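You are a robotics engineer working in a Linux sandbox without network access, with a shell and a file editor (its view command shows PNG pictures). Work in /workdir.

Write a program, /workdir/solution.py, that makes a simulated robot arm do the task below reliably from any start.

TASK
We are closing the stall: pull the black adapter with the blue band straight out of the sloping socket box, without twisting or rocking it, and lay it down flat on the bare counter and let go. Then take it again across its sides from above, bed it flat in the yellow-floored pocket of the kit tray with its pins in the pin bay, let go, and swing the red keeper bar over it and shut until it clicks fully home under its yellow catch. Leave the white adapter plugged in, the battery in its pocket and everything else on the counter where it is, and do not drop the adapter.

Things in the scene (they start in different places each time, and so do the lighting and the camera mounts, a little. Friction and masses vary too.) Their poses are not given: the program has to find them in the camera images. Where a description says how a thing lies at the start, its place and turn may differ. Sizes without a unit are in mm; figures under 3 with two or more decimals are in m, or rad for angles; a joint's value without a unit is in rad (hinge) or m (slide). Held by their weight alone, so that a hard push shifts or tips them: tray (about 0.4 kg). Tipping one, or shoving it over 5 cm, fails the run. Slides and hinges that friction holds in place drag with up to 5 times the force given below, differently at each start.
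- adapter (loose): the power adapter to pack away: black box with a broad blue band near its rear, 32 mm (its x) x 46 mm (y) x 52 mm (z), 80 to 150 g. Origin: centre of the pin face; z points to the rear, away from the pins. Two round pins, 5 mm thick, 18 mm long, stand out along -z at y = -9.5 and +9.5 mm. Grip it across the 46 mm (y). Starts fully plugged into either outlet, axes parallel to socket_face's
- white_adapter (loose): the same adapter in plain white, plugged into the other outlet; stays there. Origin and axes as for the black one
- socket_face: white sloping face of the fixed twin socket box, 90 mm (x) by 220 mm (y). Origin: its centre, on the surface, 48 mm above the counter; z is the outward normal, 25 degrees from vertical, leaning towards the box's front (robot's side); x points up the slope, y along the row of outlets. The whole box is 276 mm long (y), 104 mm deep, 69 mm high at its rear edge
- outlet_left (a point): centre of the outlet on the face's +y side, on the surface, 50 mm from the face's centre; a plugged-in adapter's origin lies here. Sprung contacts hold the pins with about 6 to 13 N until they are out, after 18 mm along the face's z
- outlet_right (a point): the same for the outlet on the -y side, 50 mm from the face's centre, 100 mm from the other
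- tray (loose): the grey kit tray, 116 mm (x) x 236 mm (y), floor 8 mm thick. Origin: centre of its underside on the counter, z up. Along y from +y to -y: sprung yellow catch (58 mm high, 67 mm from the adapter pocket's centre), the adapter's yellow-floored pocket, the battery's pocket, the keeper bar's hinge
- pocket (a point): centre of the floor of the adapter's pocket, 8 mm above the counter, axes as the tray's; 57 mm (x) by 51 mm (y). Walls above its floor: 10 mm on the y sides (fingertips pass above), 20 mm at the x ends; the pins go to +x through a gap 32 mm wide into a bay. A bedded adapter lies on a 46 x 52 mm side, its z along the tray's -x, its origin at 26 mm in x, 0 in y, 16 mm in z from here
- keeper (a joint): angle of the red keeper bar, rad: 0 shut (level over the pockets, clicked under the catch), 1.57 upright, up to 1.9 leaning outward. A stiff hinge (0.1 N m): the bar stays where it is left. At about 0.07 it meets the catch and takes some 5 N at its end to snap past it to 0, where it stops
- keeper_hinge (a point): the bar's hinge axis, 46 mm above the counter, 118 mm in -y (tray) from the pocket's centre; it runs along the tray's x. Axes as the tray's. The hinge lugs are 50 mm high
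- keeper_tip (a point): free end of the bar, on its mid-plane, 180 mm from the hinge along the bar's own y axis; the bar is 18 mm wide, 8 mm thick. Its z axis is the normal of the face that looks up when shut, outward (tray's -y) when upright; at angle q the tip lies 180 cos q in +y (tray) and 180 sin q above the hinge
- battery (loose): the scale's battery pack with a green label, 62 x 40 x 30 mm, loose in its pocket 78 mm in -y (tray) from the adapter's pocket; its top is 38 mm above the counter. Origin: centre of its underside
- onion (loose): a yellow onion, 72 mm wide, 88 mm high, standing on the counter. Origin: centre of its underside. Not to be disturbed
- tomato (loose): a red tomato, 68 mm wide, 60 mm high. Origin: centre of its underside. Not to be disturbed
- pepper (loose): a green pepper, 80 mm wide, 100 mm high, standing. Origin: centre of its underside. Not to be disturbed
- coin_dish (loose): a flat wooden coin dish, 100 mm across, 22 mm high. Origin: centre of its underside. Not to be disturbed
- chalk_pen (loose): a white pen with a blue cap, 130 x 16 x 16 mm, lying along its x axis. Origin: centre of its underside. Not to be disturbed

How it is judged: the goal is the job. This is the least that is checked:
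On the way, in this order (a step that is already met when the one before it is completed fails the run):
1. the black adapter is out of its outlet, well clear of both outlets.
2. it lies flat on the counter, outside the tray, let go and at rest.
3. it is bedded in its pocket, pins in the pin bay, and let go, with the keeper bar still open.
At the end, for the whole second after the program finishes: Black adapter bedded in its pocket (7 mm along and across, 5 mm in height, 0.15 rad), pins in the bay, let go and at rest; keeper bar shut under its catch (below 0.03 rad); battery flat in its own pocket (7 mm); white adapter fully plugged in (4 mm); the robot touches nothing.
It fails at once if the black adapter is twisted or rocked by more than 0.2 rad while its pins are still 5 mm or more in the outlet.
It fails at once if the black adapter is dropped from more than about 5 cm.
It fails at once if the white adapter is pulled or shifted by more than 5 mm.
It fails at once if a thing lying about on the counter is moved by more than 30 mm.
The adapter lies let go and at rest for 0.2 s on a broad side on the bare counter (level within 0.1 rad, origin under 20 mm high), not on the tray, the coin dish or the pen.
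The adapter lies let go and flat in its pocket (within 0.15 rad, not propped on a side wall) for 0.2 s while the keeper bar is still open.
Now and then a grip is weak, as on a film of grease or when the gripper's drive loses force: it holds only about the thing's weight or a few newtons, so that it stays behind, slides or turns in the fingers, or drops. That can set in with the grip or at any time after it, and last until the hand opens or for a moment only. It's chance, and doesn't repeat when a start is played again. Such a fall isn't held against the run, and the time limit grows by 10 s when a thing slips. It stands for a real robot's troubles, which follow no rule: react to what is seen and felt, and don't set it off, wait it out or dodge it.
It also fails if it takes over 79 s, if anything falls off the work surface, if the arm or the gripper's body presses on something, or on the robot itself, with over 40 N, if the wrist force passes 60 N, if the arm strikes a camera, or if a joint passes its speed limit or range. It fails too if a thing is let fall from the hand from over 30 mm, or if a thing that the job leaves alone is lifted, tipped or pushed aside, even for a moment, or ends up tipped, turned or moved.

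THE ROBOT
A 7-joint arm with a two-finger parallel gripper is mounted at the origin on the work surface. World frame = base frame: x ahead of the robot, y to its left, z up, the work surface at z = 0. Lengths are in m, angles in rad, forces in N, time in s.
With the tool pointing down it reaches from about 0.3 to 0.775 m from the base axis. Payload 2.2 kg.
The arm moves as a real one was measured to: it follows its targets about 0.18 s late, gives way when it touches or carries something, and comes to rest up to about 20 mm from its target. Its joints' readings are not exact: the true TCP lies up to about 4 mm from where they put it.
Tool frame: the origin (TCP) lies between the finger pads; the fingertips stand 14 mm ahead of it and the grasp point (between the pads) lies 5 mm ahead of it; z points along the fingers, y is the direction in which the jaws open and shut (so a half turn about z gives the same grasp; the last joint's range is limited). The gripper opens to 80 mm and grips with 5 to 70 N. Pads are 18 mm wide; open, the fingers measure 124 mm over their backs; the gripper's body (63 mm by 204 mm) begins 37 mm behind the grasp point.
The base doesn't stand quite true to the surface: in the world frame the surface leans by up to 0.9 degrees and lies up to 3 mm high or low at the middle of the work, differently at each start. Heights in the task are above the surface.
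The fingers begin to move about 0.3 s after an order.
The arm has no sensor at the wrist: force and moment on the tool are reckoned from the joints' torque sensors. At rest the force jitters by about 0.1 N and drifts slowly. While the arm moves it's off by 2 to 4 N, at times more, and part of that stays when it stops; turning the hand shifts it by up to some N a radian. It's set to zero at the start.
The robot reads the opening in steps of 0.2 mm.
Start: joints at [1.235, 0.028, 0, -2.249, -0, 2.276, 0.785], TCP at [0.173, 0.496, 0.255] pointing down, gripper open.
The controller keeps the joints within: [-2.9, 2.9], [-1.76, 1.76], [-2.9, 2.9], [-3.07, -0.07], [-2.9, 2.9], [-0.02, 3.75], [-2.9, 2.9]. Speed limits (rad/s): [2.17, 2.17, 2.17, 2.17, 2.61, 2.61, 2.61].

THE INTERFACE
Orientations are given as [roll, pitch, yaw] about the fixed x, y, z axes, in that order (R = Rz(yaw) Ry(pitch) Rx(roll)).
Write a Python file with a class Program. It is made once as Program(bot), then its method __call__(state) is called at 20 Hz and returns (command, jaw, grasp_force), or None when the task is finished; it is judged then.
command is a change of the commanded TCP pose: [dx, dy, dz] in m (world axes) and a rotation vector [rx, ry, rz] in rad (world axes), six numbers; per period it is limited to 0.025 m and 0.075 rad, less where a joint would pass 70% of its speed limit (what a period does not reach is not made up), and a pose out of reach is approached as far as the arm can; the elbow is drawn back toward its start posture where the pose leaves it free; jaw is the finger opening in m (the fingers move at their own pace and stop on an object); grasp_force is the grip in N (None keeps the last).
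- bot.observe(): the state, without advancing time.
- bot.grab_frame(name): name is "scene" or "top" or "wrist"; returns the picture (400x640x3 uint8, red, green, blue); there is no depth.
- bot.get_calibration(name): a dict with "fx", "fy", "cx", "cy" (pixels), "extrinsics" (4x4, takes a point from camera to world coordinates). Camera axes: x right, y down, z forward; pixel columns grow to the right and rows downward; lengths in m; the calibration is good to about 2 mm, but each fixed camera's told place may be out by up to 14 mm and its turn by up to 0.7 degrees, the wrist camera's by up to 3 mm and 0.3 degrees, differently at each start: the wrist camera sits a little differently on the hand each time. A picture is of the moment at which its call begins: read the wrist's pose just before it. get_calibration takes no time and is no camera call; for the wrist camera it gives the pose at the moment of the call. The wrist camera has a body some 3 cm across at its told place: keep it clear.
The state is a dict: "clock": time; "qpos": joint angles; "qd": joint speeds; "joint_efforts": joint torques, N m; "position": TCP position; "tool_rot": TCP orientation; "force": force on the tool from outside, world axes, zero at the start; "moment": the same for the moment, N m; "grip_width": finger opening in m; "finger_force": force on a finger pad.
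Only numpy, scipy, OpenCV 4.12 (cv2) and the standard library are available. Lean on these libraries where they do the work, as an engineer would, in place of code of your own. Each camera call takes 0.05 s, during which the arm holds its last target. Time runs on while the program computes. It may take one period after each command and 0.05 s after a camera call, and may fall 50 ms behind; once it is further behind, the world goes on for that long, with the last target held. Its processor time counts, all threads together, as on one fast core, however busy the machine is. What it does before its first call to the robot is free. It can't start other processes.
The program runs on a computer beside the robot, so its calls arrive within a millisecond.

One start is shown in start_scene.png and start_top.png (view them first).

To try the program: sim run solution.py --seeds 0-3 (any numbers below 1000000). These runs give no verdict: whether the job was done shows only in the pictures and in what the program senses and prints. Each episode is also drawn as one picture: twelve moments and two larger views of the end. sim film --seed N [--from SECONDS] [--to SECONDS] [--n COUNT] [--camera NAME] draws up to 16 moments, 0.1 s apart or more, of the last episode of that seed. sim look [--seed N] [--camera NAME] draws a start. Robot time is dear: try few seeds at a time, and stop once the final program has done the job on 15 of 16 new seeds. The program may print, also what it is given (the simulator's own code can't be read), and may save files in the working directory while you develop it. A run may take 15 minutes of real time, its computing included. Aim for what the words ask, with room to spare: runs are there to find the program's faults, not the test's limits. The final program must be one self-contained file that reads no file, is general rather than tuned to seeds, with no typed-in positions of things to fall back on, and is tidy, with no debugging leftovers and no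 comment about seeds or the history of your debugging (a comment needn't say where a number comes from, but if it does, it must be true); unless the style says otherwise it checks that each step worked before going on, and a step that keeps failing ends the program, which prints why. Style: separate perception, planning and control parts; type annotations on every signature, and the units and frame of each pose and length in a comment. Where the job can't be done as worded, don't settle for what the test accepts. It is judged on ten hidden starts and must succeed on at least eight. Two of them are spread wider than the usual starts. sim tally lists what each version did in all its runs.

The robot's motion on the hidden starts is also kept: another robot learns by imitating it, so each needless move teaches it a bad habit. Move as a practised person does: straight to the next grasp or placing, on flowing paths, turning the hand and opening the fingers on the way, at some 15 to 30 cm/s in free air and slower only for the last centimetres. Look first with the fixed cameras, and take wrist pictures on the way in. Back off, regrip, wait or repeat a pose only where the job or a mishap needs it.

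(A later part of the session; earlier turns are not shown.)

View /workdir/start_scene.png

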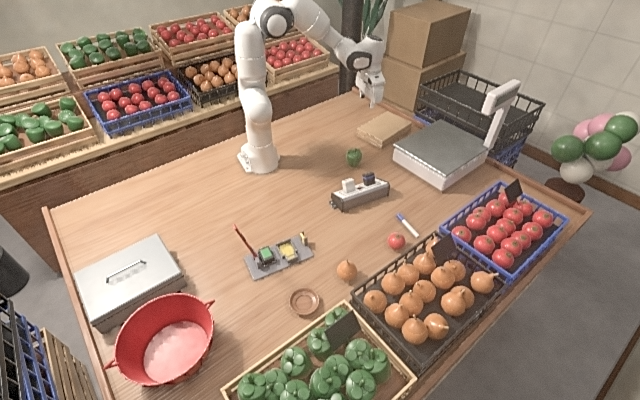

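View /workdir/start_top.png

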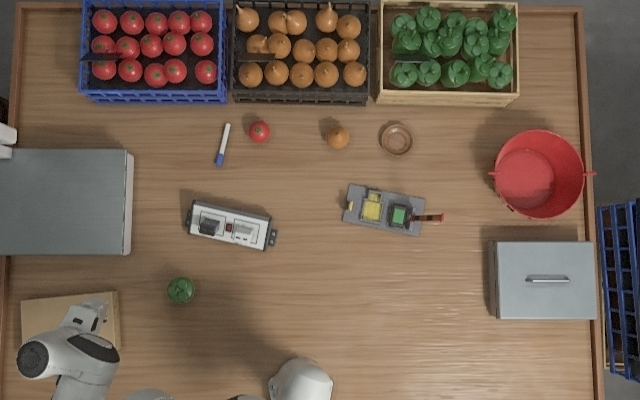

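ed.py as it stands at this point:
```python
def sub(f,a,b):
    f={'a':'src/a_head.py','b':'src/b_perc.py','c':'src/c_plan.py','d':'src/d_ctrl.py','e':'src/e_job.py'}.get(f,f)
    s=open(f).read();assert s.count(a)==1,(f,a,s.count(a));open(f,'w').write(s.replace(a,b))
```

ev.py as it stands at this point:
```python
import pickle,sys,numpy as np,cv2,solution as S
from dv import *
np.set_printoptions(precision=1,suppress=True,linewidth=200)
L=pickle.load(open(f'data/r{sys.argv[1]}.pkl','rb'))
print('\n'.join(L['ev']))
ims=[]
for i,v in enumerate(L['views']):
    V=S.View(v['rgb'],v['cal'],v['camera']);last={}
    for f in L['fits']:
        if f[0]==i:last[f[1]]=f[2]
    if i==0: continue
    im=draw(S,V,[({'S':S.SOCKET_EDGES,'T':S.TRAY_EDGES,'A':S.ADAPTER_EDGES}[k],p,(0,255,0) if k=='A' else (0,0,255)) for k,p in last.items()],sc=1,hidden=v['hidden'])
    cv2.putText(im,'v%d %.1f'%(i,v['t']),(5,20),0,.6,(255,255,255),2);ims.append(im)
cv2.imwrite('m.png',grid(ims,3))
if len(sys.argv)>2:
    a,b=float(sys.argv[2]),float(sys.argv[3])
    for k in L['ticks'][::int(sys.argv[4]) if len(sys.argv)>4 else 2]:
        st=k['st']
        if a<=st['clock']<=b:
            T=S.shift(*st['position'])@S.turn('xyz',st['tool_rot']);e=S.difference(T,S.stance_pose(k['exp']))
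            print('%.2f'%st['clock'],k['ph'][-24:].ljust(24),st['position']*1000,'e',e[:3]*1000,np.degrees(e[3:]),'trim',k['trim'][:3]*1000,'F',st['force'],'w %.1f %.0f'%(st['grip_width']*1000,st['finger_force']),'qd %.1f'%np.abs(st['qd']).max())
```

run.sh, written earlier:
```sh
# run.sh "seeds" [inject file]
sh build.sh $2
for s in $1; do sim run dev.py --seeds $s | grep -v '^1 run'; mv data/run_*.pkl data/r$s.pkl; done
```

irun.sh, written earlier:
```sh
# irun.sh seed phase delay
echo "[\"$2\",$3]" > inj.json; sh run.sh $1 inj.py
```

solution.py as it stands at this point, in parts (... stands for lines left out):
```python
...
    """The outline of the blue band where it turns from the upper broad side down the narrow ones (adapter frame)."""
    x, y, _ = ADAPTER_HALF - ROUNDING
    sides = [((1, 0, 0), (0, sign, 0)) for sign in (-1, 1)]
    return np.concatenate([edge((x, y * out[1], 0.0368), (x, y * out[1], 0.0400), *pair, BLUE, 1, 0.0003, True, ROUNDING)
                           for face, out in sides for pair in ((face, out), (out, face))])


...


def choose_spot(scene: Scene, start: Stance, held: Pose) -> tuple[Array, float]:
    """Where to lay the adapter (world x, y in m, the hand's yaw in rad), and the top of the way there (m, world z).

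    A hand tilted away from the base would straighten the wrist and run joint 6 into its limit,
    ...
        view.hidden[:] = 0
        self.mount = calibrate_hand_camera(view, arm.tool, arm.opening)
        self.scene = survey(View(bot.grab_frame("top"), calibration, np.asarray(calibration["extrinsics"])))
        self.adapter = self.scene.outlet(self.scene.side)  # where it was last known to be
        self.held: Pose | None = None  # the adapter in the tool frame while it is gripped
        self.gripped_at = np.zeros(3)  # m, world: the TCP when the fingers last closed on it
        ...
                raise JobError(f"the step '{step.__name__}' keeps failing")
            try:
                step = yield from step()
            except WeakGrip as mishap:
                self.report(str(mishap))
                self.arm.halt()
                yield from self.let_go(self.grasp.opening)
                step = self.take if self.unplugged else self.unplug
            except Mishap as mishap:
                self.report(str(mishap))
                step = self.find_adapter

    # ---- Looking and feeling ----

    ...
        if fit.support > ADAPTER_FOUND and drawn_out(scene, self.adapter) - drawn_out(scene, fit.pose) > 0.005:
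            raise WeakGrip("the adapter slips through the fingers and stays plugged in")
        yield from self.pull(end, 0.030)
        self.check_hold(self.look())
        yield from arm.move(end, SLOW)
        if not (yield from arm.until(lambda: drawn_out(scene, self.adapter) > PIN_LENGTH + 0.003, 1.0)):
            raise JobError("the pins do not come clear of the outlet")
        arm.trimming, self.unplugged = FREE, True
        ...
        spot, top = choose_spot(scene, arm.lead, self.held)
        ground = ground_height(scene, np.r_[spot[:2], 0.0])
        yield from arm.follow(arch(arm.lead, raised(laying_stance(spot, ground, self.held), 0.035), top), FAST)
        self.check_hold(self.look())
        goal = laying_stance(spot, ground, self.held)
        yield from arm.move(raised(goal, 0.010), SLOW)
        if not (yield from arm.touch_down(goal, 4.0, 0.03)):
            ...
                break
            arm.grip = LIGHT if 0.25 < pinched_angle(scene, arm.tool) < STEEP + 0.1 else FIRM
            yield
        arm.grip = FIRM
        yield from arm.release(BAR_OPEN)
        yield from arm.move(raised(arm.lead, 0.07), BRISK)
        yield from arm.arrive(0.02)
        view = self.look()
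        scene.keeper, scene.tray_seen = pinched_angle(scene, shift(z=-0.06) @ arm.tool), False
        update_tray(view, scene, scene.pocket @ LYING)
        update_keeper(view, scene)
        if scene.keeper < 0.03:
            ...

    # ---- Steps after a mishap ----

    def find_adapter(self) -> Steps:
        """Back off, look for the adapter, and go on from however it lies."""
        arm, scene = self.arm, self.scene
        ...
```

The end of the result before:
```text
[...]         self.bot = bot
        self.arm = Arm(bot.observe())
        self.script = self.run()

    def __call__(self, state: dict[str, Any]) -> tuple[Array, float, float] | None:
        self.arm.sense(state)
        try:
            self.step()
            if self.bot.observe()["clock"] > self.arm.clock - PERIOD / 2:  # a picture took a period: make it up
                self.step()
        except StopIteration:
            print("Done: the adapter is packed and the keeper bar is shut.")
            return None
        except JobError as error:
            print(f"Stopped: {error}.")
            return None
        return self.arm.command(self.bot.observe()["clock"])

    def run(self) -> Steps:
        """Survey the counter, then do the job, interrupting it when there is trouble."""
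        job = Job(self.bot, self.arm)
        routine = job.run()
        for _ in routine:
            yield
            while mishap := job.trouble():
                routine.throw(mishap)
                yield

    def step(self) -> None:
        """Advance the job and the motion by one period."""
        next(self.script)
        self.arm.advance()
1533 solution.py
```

```bash
cd /workdir; python3 - <<'E'
from ed import sub
sub('b','''    return np.concatenate([edge((x, y * out[1], 0.0368), (x, y * out[1], 0.0400), *pair, BLUE, 1, 0.0003, True, ROUNDING)
''','''    return np.concatenate([edge((x, y * out[1], 0.0368), (x, y * out[1], 0.04), *pair, BLUE, 1, 0.0003, True, ROUNDING)
''')
sub('c',"rad), and the top of the way there (m, world z).","rad), and the top of the way (m, world z).")
sub('e',"TRIES = 5 ","TRIES = 6 ")
sub('e','''            except WeakGrip as mishap:
                self.report(str(mishap))
                self.arm.halt()
                yield from self.let_go(self.grasp.opening)
                step = self.take if self.unplugged else self.unplug
            except Mishap as mishap:
                self.report(str(mishap))
                step = self.find_adapter
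''','''            except Mishap as mishap:
                self.report(str(mishap))
                step = self.regrip if isinstance(mishap, WeakGrip) else self.find_adapter
''')
sub('e','''    def find_adapter(''','''    def regrip(self) -> Steps:
        """Let go of the adapter where it rests, to take it afresh."""
        self.arm.halt()
        yield from self.let_go(self.grasp.opening)
        return self.take if self.unplugged else self.unplug

    def find_adapter(''')
sub('e','''        self.check_hold(self.look())
        yield from arm.move(end, SLOW)
''','''        if self.check_hold(self.look()) and drawn_out(scene, self.adapter) < PIN_LENGTH - 0.005:
            raise WeakGrip("the adapter slips through the fingers with its pins still in")
        yield from arm.move(end, SLOW)
''')
sub('e','''        arm.grip = FIRM
        yield from arm.release''','''        arm.grip = FIRM
        scene.keeper, scene.tray_seen = pinched_angle(scene, arm.tool), False  # the tray may have slid a little
        yield from arm.release''')
sub('e',"        scene.keeper, scene.tray_seen = pinched_angle(scene, shift(z=-0.06) @ arm.tool), False\n","")
sub('e',"# where it was last known to be","# world pose at which it was last known to be")
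E
sh irun.sh 24 shut_keeper 2.0;  sh irun.sh 25 unplug/pull 0.2; for s in 24 25; do python3 ev.py $s | cut -c1-150 | grep -v -e update_tray -e update_socket; cp m.png m$s.png; done; python3 sm.py 24 25
```

```text
seed 24: ran (32.9 s, 0.2 s of it while the program computed)
  peaks (forces smoothed over 0.04 s; joint_speed as a share of its limit): {'wrist_N': 27.19, 'joint_speed': 0.67}
  printed:
    21.9 s: the fingers have lost the keeper bar
    23.2 s: the keeper bar is not home
    25.0 s: the fingers have lost the keeper bar
    26.2 s: the keeper bar is not home
    Done: the adapter is packed and the keeper bar is shut.
seed 24 drawn, picture: /workdir/pics/film_42_24.png
seed 25: ran (26.13 s, 0.18 s of it while the program computed)
  peaks (forces smoothed over 0.04 s; joint_speed as a share of its limit): {'wrist_N': 26.09, 'joint_speed': 0.6}
  printed:
    4.5 s: the grip has lost its force
    Done: the adapter is packed and the keeper bar is shut.
seed 25 drawn, picture: /workdir/pics/film_43_25.png
0.00 v0 keeper_angle 3ms 1.6199999999999972
0.00 == ['approach_socket']
2.55 == ['unplug']
2.90 v3 plugged_adapter 4ms sup 0.94 n 120 [457.9 140.1  74.8] zaxis [-0.428  0.024  0.904]
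5.20 v4 plugged_adapter 2ms sup 0.90 n 55 [452.9 141.2  82.8] zaxis [-0.424  0.027  0.905]
5.50 v5 held_adapter 5ms sup 0.92 n 92 [-0.2  0.1  9.6] zaxis [-0.755 -0.004 -0.655]
5.50 v5 choose_spot 7ms (array([ 0.38618424, -0.05442181,  1.16      ]), 0.12233137573545586)
5.50 == ['lay_down']
7.85 v6 held_adapter 7ms sup 0.93 n 94 [-0.4 -0.3  9.9] zaxis [-0.759 -0.002 -0.651]
9.45 v6 choose_top_grasp 4ms Grasp(tilt=0.0, flipped=False, opening=0.074)
10.45 == ['take']
10.75 v7 resting_adapter 7ms sup 0.81 n 136 [392.6 -52.4  15.1] zaxis [-0.409 -0.913  0.004]
12.35 == ['bed']
13.90 v8 held_adapter 5ms sup 0.77 n 88 [ 0.4 -0.3 13. ] zaxis [-1.   -0.    0.02]
14.25 v9 held_adapter 7ms sup 0.84 n 96 [ 0.3 -0.1 13. ] zaxis [-1.     0.001  0.007]
14.70 v10 held_adapter 4ms sup 0.86 n 98 [ 0.3 -0.1 13. ] zaxis [-1.     0.002  0.011]
17.75 v11 bedded_adapter 11ms sup 0.88 n 75 [ 506.6 -226.    21.6] zaxis [-0.953  0.302  0.021]
17.75 == ['approach_keeper']
19.10 == ['shut_keeper']
23.15 v12 keeper_angle 23ms 1.3099999999999994
23.15 v12 update_keeper 23ms 1.310
26.15 v13 keeper_angle 24ms 1.1699999999999995
26.15 v13 update_keeper 24ms 1.170
31.40 v14 update_keeper 0ms -0.010
31.40 == []
0.00 v0 keeper_angle 8ms 1.4699999999999982
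0.00 == ['approach_socket']
2.38 == ['unplug']
2.73 v3 plugged_adapter 0ms sup 0.93 n 119 [408.4 158.8  72.2] zaxis [-0.411  0.072  0.909]
4.48 == ['regrip']
4.63 == ['unplug']
4.88 v4 plugged_adapter 3ms sup 0.95 n 81 [407.6 160.9  72.4] zaxis [-0.392  0.065  0.918]
6.58 v5 plugged_adapter 2ms sup 0.84 n 53 [404.  162.1  79.1] zaxis [-0.405  0.074  0.911]
6.93 v6 held_adapter 5ms sup 0.88 n 91 [ 0.3  0.  13.2] zaxis [-0.761 -0.002 -0.649]
6.93 v6 choose_spot 3ms (array([ 0.569886  , -0.01139924,  1.28      ]), 0.11907334199026817)
6.93 == ['lay_down']
9.08 v7 held_adapter 5ms sup 0.94 n 97 [ 0.4 -0.2 12.8] zaxis [-0.756 -0.003 -0.654]
10.78 v7 choose_top_grasp 2ms Grasp(tilt=0.0, flipped=False, opening=0.074)
11.53 == ['take']
11.83 v8 resting_adapter 6ms sup 0.86 n 140 [572.8  -7.3  15.1] zaxis [-0.299 -0.954  0.03 ]
13.43 == ['bed']
14.78 v9 held_adapter 7ms sup 0.68 n 67 [ 1.  -0.4 15.6] zaxis [-1.     0.001 -0.003]
15.08 v10 held_adapter 7ms sup 0.76 n 74 [ 1.1 -0.4 15.6] zaxis [-1.     0.001  0.012]
15.58 v11 held_adapter 8ms sup 0.66 n 65 [ 0.8 -0.2 15.8] zaxis [-1.     0.003 -0.014]
18.13 v12 bedded_adapter 11ms sup 0.82 n 79 [ 425.8 -125.9   25. ] zaxis [-1.    -0.028  0.014]
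18.13 == ['approach_keeper']
19.43 == ['shut_keeper']
24.63 v13 update_keeper 0ms 0.001
24.63 == []
24 T 31.4 q ['1.619', '1.309', '1.310', '1.169', '1.170', '-0.01'] tray moved [ 0.2 -5.6] -0.2deg bed [-0.4  2.3 -0.6] -1.3deg dF {'approa': 3.8, 'unplug': 5.6, 'lay_do': 4.0, 'take': 2.4, 'bed': 4.3, 'shut_k': 26.0}
     update_soc .91 .93 .90 | plugged_ad .94 .90 | held_adapt .92 .93 .77 .84 .86 | resting_ad .81 | update_tra .83 .83 .84 .84 .87 .85 .88 | bedded_ada .88
25 T 24.6 q ['1.469', '0.001'] tray moved [ 1.8 -0.7] 0.1deg bed [ 0.6 -1.5  2.8] -0.4deg dF {'approa': 4.1, 'unplug': 6.5, 'lay_do': 4.2, 'take': 3.8, 'bed': 5.3, 'shut_k': 26.6}
     update_soc .94 .97 .93 .83 | plugged_ad .93 .95 .84 | held_adapt .88 .94 .68 .76 .66 | resting_ad .86 | update_tra .69 .63 .56 .76 .81 | bedded_ada .82
```

View /workdir/m24.png

```bash
cd /workdir; python3 ev.py 25 4.2 7 2 | grep ' e \[' | cut -c1-170; python3 ev.py 24 15 17.9 2 | grep ' e \[' | cut -c1-170
```

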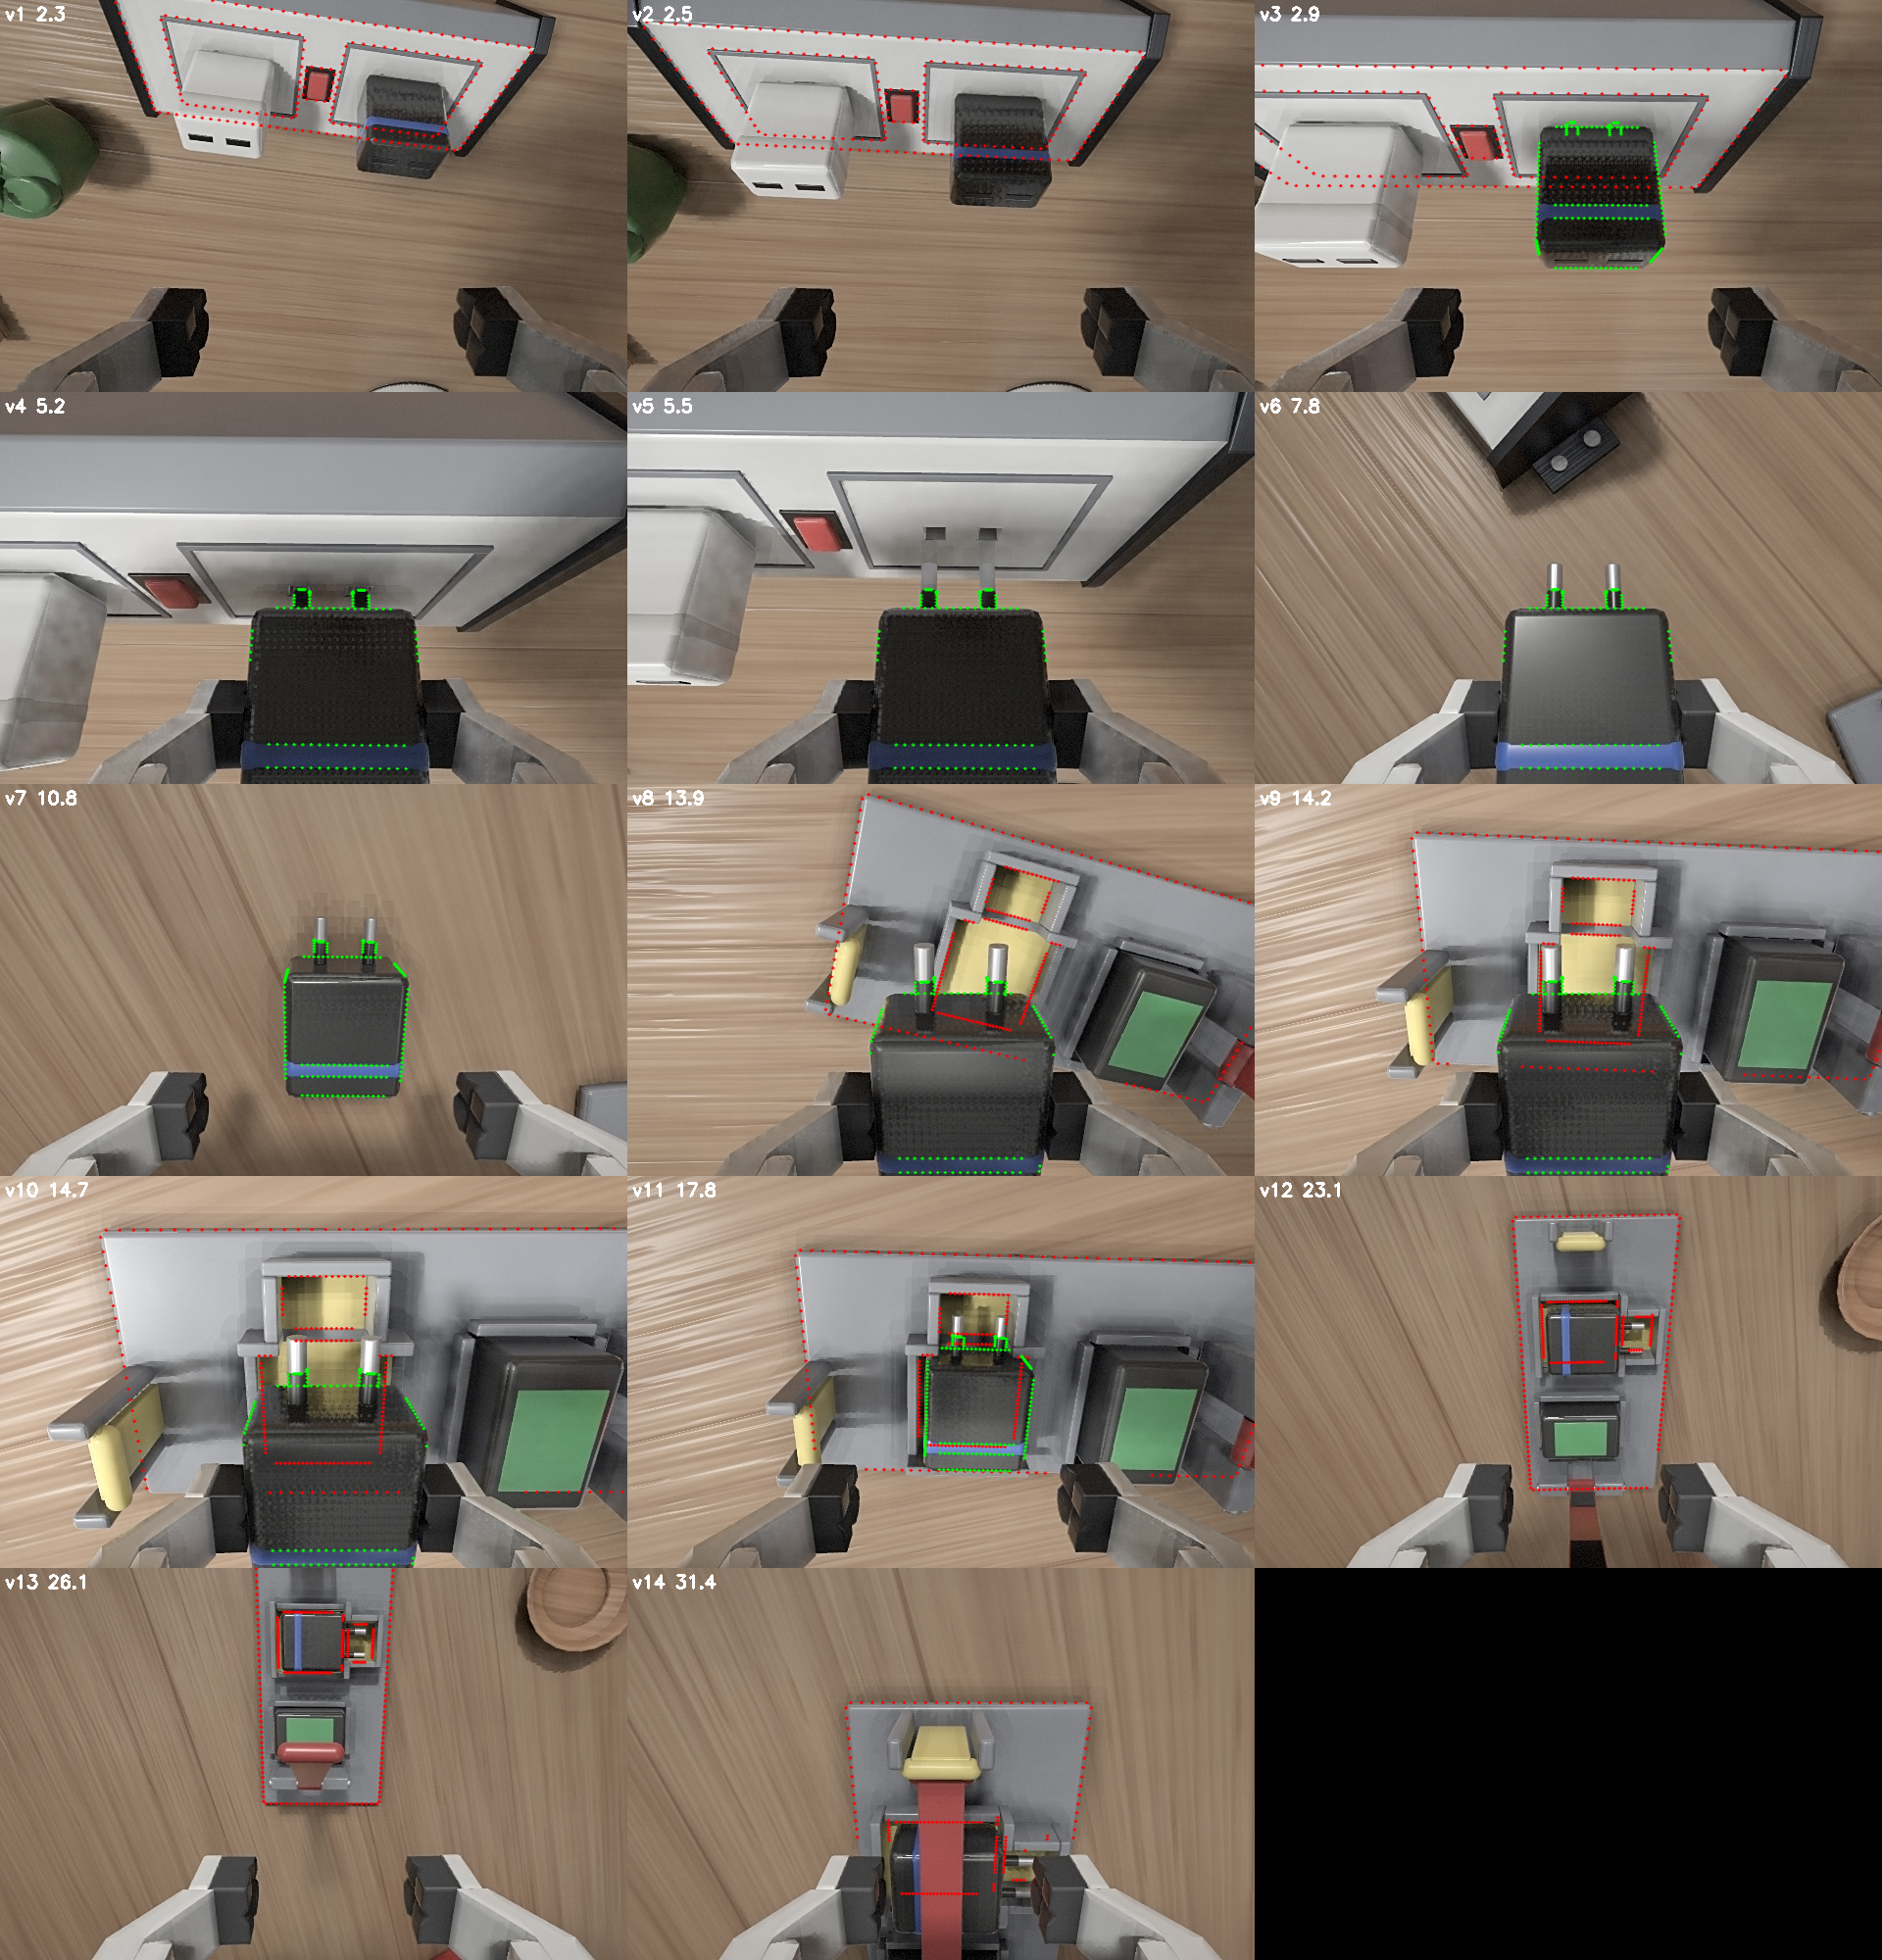

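```text
4.23 unplug/pull/follow       [412.4 160.5  81.6] e [0.5 1.8 0.4] [0.7 0.3 0.5] trim [ 3.5 -0.2 -0.8] F [-2.   2.   5.7] w 45.6 50 qd 0.1
4.33 unplug/pull/follow       [412.4 160.4  81.7] e [ 1.2  1.6 -1.1] [0.8 0.3 0.6] trim [ 3.5 -0.2 -0.8] F [-1.5  1.7  2.9] w 45.6 50 qd 0.1
4.43 unplug/pull/follow       [412.3 160.4  81.7] e [ 2.5  1.4 -4. ] [0.8 0.3 0.8] trim [ 3.5 -0.2 -0.8] F [-0.5  1.9  0.4] w 45.6 50 qd 0.1
4.53 rip/let_go/release/until [411.9 160.7  82.4] e [ 4.1  1.3 -7.5] [0.7 0.3 1. ] trim [ 3.5 -0.2 -0.8] F [-2.   1.4  1.8] w 51.3 0 qd 0.1
4.63 unplug/move/follow       [412.2 161.6  83.5] e [  6.4   1.9 -10.9] [0.8 0.1 0.9] trim [ 2.5 -0.6  0.7] F [-2.2  1.7  1.7] w 53.3 0 qd 0.1
4.73 unplug/move/follow       [413.1 161.6  82.9] e [0.9 1.  1.1] [ 0.9 -0.1  0.8] trim [ 2.2 -1.   0.3] F [-3.   1.6  1.7] w 53.6 0 qd 0.1
4.83 unplug/move/follow       [413.4 160.6  82.9] e [1.2 0.1 0.9] [ 0.8 -0.1  0.5] trim [ 2.  -0.9 -0.2] F [-3.3  2.5  2. ] w 55.8 0 qd 0.1
4.98 unplug/move/follow       [413.6 159.6  82.9] e [ 0.9 -0.8 -2.1] [0.2 0.1 0.3] trim [ 1.6 -0.6  0.5] F [-3.1  2.8  1.7] w 69.2 0 qd 0.1
5.08 unplug/grip/close/until  [413.7 160.   83.5] e [ 0.8 -0.5 -3.5] [0.  0.2 0.3] trim [ 1.5 -0.5  2. ] F [-3.2  3.   1.3] w 73.3 0 qd 0.0
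5.18 unplug/grip/close/until  [413.9 160.7  84.4] e [ 0.3  0.3 -7.2] [-0.2  0.5  0.1] trim [ 1.4 -0.6  4.1] F [-3.4  2.2  1.7] w 74.0 0 qd 0.0
5.28 unplug/grip/close/until  [413.5 161.3  84.4] e [ 0.3  0.9 -5.7] [-0.2  0.4 -0. ] trim [ 1.3 -0.9  5.7] F [-3.   2.1  1.4] w 74.0 0 qd 0.1
5.38 unplug/grip/close/until  [413.2 161.8  84.3] e [ 0.7  1.2 -1.6] [-0.1  0.1 -0.1] trim [ 1.1 -1.3  5.9] F [-2.9  1.7  1.4] w 71.7 0 qd 0.1
5.48 unplug/grip/close/until  [413.1 162.   84.2] e [1.2 1.3 1.6] [ 0.1 -0.2 -0.1] trim [ 0.7 -1.7  5.2] F [-2.8  2.1  1.2] w 63.1 0 qd 0.1
5.58 unplug/grip/close/until  [412.9 161.8  84.1] e [1.3 1.  2.8] [ 0.2 -0.3 -0.2] trim [ 0.3 -1.9  4.4] F [-2.6  1.9  1.2] w 53.3 0 qd 0.1
5.68 unplug/grip/close/until  [412.7 161.   83.9] e [1.1 0.2 2.8] [ 0.2 -0.3 -0.1] trim [ 0.1 -2.   3.6] F [-1.7  3.1  5.1] w 45.6 50 qd 0.1
5.78 unplug/pull/follow       [412.6 161.   83.8] e [1.  0.2 2.7] [ 0.2 -0.2 -0.1] trim [ 0.1 -2.   3.6] F [-1.6  2.3  6.8] w 45.6 50 qd 0.0
5.88 unplug/pull/follow       [412.6 161.   83.8] e [1.  0.2 2.7] [ 0.2 -0.2 -0.1] trim [ 0.1 -2.   3.6] F [-1.   2.6  6.2] w 45.6 50 qd 0.0
5.98 unplug/pull/follow       [412.5 161.1  83.8] e [1.  0.2 2.6] [ 0.2 -0.2 -0.1] trim [ 0.1 -2.   3.6] F [-0.4  2.7  4.3] w 45.6 50 qd 0.0
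6.08 unplug/pull/follow       [412.5 161.1  83.9] e [1.4 0.2 1.8] [ 0.2 -0.2 -0. ] trim [ 0.1 -2.   3.6] F [0.2 2.9 1.4] w 45.6 50 qd 0.0
6.18 unplug/pull/follow       [412.5 161.1  83.9] e [ 2.4  0.1 -0.5] [ 0.1 -0.2  0. ] trim [ 0.1 -2.   3.6] F [ 0.8  2.7 -0.8] w 45.6 50 qd 0.0
6.28 unplug/pull/follow       [412.5 161.2  84.1] e [ 4.  -0.1 -3.9] [ 0.  -0.3  0.1] trim [ 0.1 -2.   3.6] F [ 0.4  2.2 -2.4] w 45.6 50 qd 0.0
6.38 unplug/pull/follow       [412.1 161.4  84.9] e [ 5.7 -0.4 -7.5] [-0.1 -0.3  0.1] trim [ 0.1 -2.   3.6] F [ 0.6  1.5 -2.9] w 45.6 50 qd 0.1
6.48 unplug/pull/follow       [411.  161.6  87.1] e [ 6.7 -0.5 -9.8] [-0.1 -0.4  0.1] trim [ 0.1 -2.   3.6] F [ 0.5  0.6 -3.4] w 45.6 50 qd 0.1
6.58 unplug/pull/follow       [409.2 161.9  91.1] e [  7.   -0.5 -10.4] [-0.1 -0.4  0.1] trim [ 0.1 -2.   3.6] F [ 1.  -0.1 -4.4] w 45.6 50 qd 0.1
6.73 unplug/pull/follow       [404.5 162.5  99. ] e [ 5.3 -0.5 -9.3] [-0.1 -0.   0.1] trim [ 0.1 -2.   3.6] F [-1.9  0.4 -1.3] w 45.6 50 qd 0.2
6.83 unplug/pull/follow       [400.3 163.7 105.4] e [ 3.2  0.4 -7.4] [-0.1  0.2  0.1] trim [ 0.1 -2.   3.6] F [-2.8  1.5  0.7] w 45.6 50 qd 0.2
6.93 lay_down/follow          [397.1 165.2 111.7] e [ 2.1  1.5 -5.6] [0.  0.3 0.2] trim [-0.5 -2.4  5. ] F [-2.7  1.5  0.3] w 45.6 50 qd 0.2
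15.00 bed/move/follow          [ 507.1 -223.1   60.8] e [ 1.5  1.  -0. ] [ 0.2 -0.2 -0.1] trim [ 7.  -2.5  1.1] F [2.2 3.4 0. ] w 45.9 20 qd 0.1
15.10 bed/move/follow          [ 507.3 -223.1   59.9] e [1.6 0.8 0.5] [ 0.4 -0.3 -0.2] trim [ 6.5 -2.7  0.9] F [2.8 3.4 0.5] w 45.9 20 qd 0.1
15.20 bed/touch_down/follow    [ 507.1 -223.    58. ] e [1.2 0.7 1.2] [ 0.5 -0.3 -0.3] trim [ 6.2 -2.9  0.5] F [3.4 3.7 0.4] w 45.9 20 qd 0.1
15.30 bed/touch_down/follow    [ 506.7 -222.8   54.8] e [0.7 0.8 1.5] [ 0.5 -0.3 -0.3] trim [ 6.1 -3.1  0. ] F [3.  3.7 1. ] w 45.9 20 qd 0.1
15.40 bed/touch_down/follow    [ 506.4 -222.5   50.5] e [0.3 1.  1.2] [ 0.4 -0.2 -0.2] trim [ 6.  -3.4 -0.3] F [2.2 3.  0.1] w 45.9 20 qd 0.1
15.50 bed/touch_down/follow    [ 506.2 -222.3   46.1] e [0.2 1.2 0.4] [ 0.2 -0.1 -0.1] trim [ 6.  -3.8 -0.3] F [2.2 3.1 0. ] w 45.9 20 qd 0.1
15.60 bed/touch_down/follow    [ 506.1 -222.3   42.1] e [ 0.1  1.2 -0.3] [ 0.1 -0.   0. ] trim [ 5.9 -4.1 -0.2] F [2.2 3.3 0.6] w 45.9 20 qd 0.1
15.70 bed/touch_down/follow    [ 506.1 -222.8   38.9] e [ 0.1  0.8 -0.7] [0. 0. 0.] trim [ 5.9 -4.3  0. ] F [ 2.1  2.9 -0.1] w 45.9 20 qd 0.1
15.80 bed/touch_down/follow    [ 506.  -223.6   36.4] e [ 0.  -0.  -0.6] [ 0.  0. -0.] trim [ 5.9 -4.2  0.2] F [ 1.5  2.2 -0.1] w 45.9 20 qd 0.1
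15.90 bed/touch_down/until     [ 506.1 -224.3   34.7] e [ 0.1 -0.7  0.2] [ 0. -0. -0.] trim [ 5.9 -4.   0.1] F [1.  2.6 2.7] w 45.9 20 qd 0.1
16.00 bed/touch_down/until     [ 506.5 -224.5   34.6] e [ 0.6 -0.9  2.5] [ 0.1 -0.1  0. ] trim [ 5.7 -3.7 -0.7] F [0.9 2.4 3. ] w 45.9 20 qd 0.1
16.10 bed/touch_down/until     [ 506.7 -224.5   34.2] e [ 0.8 -0.9  4.6] [ 0.  -0.2  0. ] trim [ 5.5 -3.5 -2.2] F [0.8 2.1 3.4] w 45.9 20 qd 0.0
16.20 bed/touch_down/until     [ 507.  -224.5   33. ] e [ 1.  -0.9  5.5] [-0.  -0.3  0. ] trim [ 5.2 -3.2 -3.8] F [0.9 1.3 3.2] w 45.9 20 qd 0.0
16.30 bed/touch_down/until     [ 507.1 -224.5   31.1] e [ 1.1 -0.9  5. ] [-0.1 -0.3  0. ] trim [ 4.8 -2.9 -5.2] F [1.7 1.1 2.6] w 45.9 20 qd 0.1
16.40 bed/let_go/release/until [ 507.7 -224.5   30.1] e [ 1.7 -0.9  4.7] [-0.1 -0.3 -0. ] trim [ 4.8 -2.9 -5.2] F [0.5 1.1 2.8] w 45.9 20 qd 0.0
16.50 bed/let_go/release/until [ 508.1 -224.6   30.3] e [ 2.2 -1.   5. ] [-0.1 -0.4 -0. ] trim [ 4.8 -2.9 -5.2] F [ 1.   1.2 -0.2] w 45.9 19 qd 0.1
16.60 bed/let_go/release/until [ 508.2 -224.7   30.3] e [ 1.1 -0.2  0.3] [-0.2 -0.3 -0. ] trim [ 4.8 -2.9 -5.2] F [0.8 1.2 0.7] w 45.9 20 qd 0.0
16.70 bed/let_go/release/until [ 508.3 -225.    30.3] e [ 1.2 -0.6  0.3] [-0.3 -0.3 -0. ] trim [ 4.8 -2.9 -5.2] F [0.6 0.5 0.1] w 48.1 0 qd 0.1
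16.80 bed/move/follow          [ 507.9 -226.    30.3] e [ 0.8 -1.6  0.3] [-0.3 -0.3 -0. ] trim [ 4.4 -2.4 -5.3] F [0.7 0.9 0.9] w 56.5 1 qd 0.0
16.90 bed/move/follow          [ 507.7 -226.9   30.4] e [ 0.6 -2.5  0.3] [-0.3 -0.3 -0.1] trim [ 4.3 -1.6 -5.4] F [1.3 1.4 0.4] w 59.5 1 qd 0.0
17.00 bed/move/follow          [ 507.7 -227.    30.3] e [ 0.5 -2.6  0.1] [-0.3 -0.3 -0.1] trim [ 4.2 -0.8 -5.4] F [0.8 1.3 1.3] w 59.9 1 qd 0.0
17.10 bed/move/follow          [ 507.7 -227.1   30.3] e [ 0.6 -2.6 -1.4] [-0.3 -0.3 -0. ] trim [ 4.  -0.1 -4.9] F [0.2 1.2 2.2] w 59.9 1 qd 0.0
17.20 bed/move/follow          [ 507.8 -226.3   30.6] e [ 0.7 -1.8 -4.6] [-0.3 -0.2  0. ] trim [ 3.8  0.5 -3.4] F [ 1.5  1.5 -0.9] w 59.9 0 qd 0.1
17.30 bed/move/follow          [ 508.4 -223.2   32.5] e [ 1.3  1.1 -8.6] [-0.   0.1  0.1] trim [ 3.4 -0.  -0.6] F [ 0.3  1.5 -2.1] w 59.9 0 qd 0.1
17.40 bed/move/follow          [ 510.3 -221.    39.6] e [  3.    2.7 -10.2] [0.1 0.2 0.1] trim [ 2.5 -0.9  2.6] F [ 0.   0.8 -3.2] w 59.9 0 qd 0.2
17.50 bed/move/follow          [ 513.2 -220.4   53.1] e [ 5.6  1.7 -8.3] [0.2 0.3 0.2] trim [ 0.7 -1.4  4.9] F [ 0.9  1.6 -2.5] w 59.9 0 qd 0.3
17.60 bed/move/follow          [ 516.1 -220.4   71.5] e [ 7.9 -0.7 -4.1] [0.1 0.2 0.3] trim [-1.7 -1.   5.9] F [ 0.3  2.9 -3.3] w 59.9 0 qd 0.4
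17.70 bed/move/follow          [ 517.2 -219.2   91.5] e [ 8.2 -2.6  0.5] [0.1 0.1 0.4] trim [-4.1 -0.1  5.4] F [ 1.1  1.8 -1.7] w 59.9 0 qd 0.5
17.85 approach_keeper/follow   [ 517.2 -211.4  118.7] e [ 6.4 -1.1  5. ] [-0.1  0.1  0. ] trim [-6.2  0.4  3.8] F [ 1.2  2.4 -0.5] w 59.9 0 qd 0.4
```

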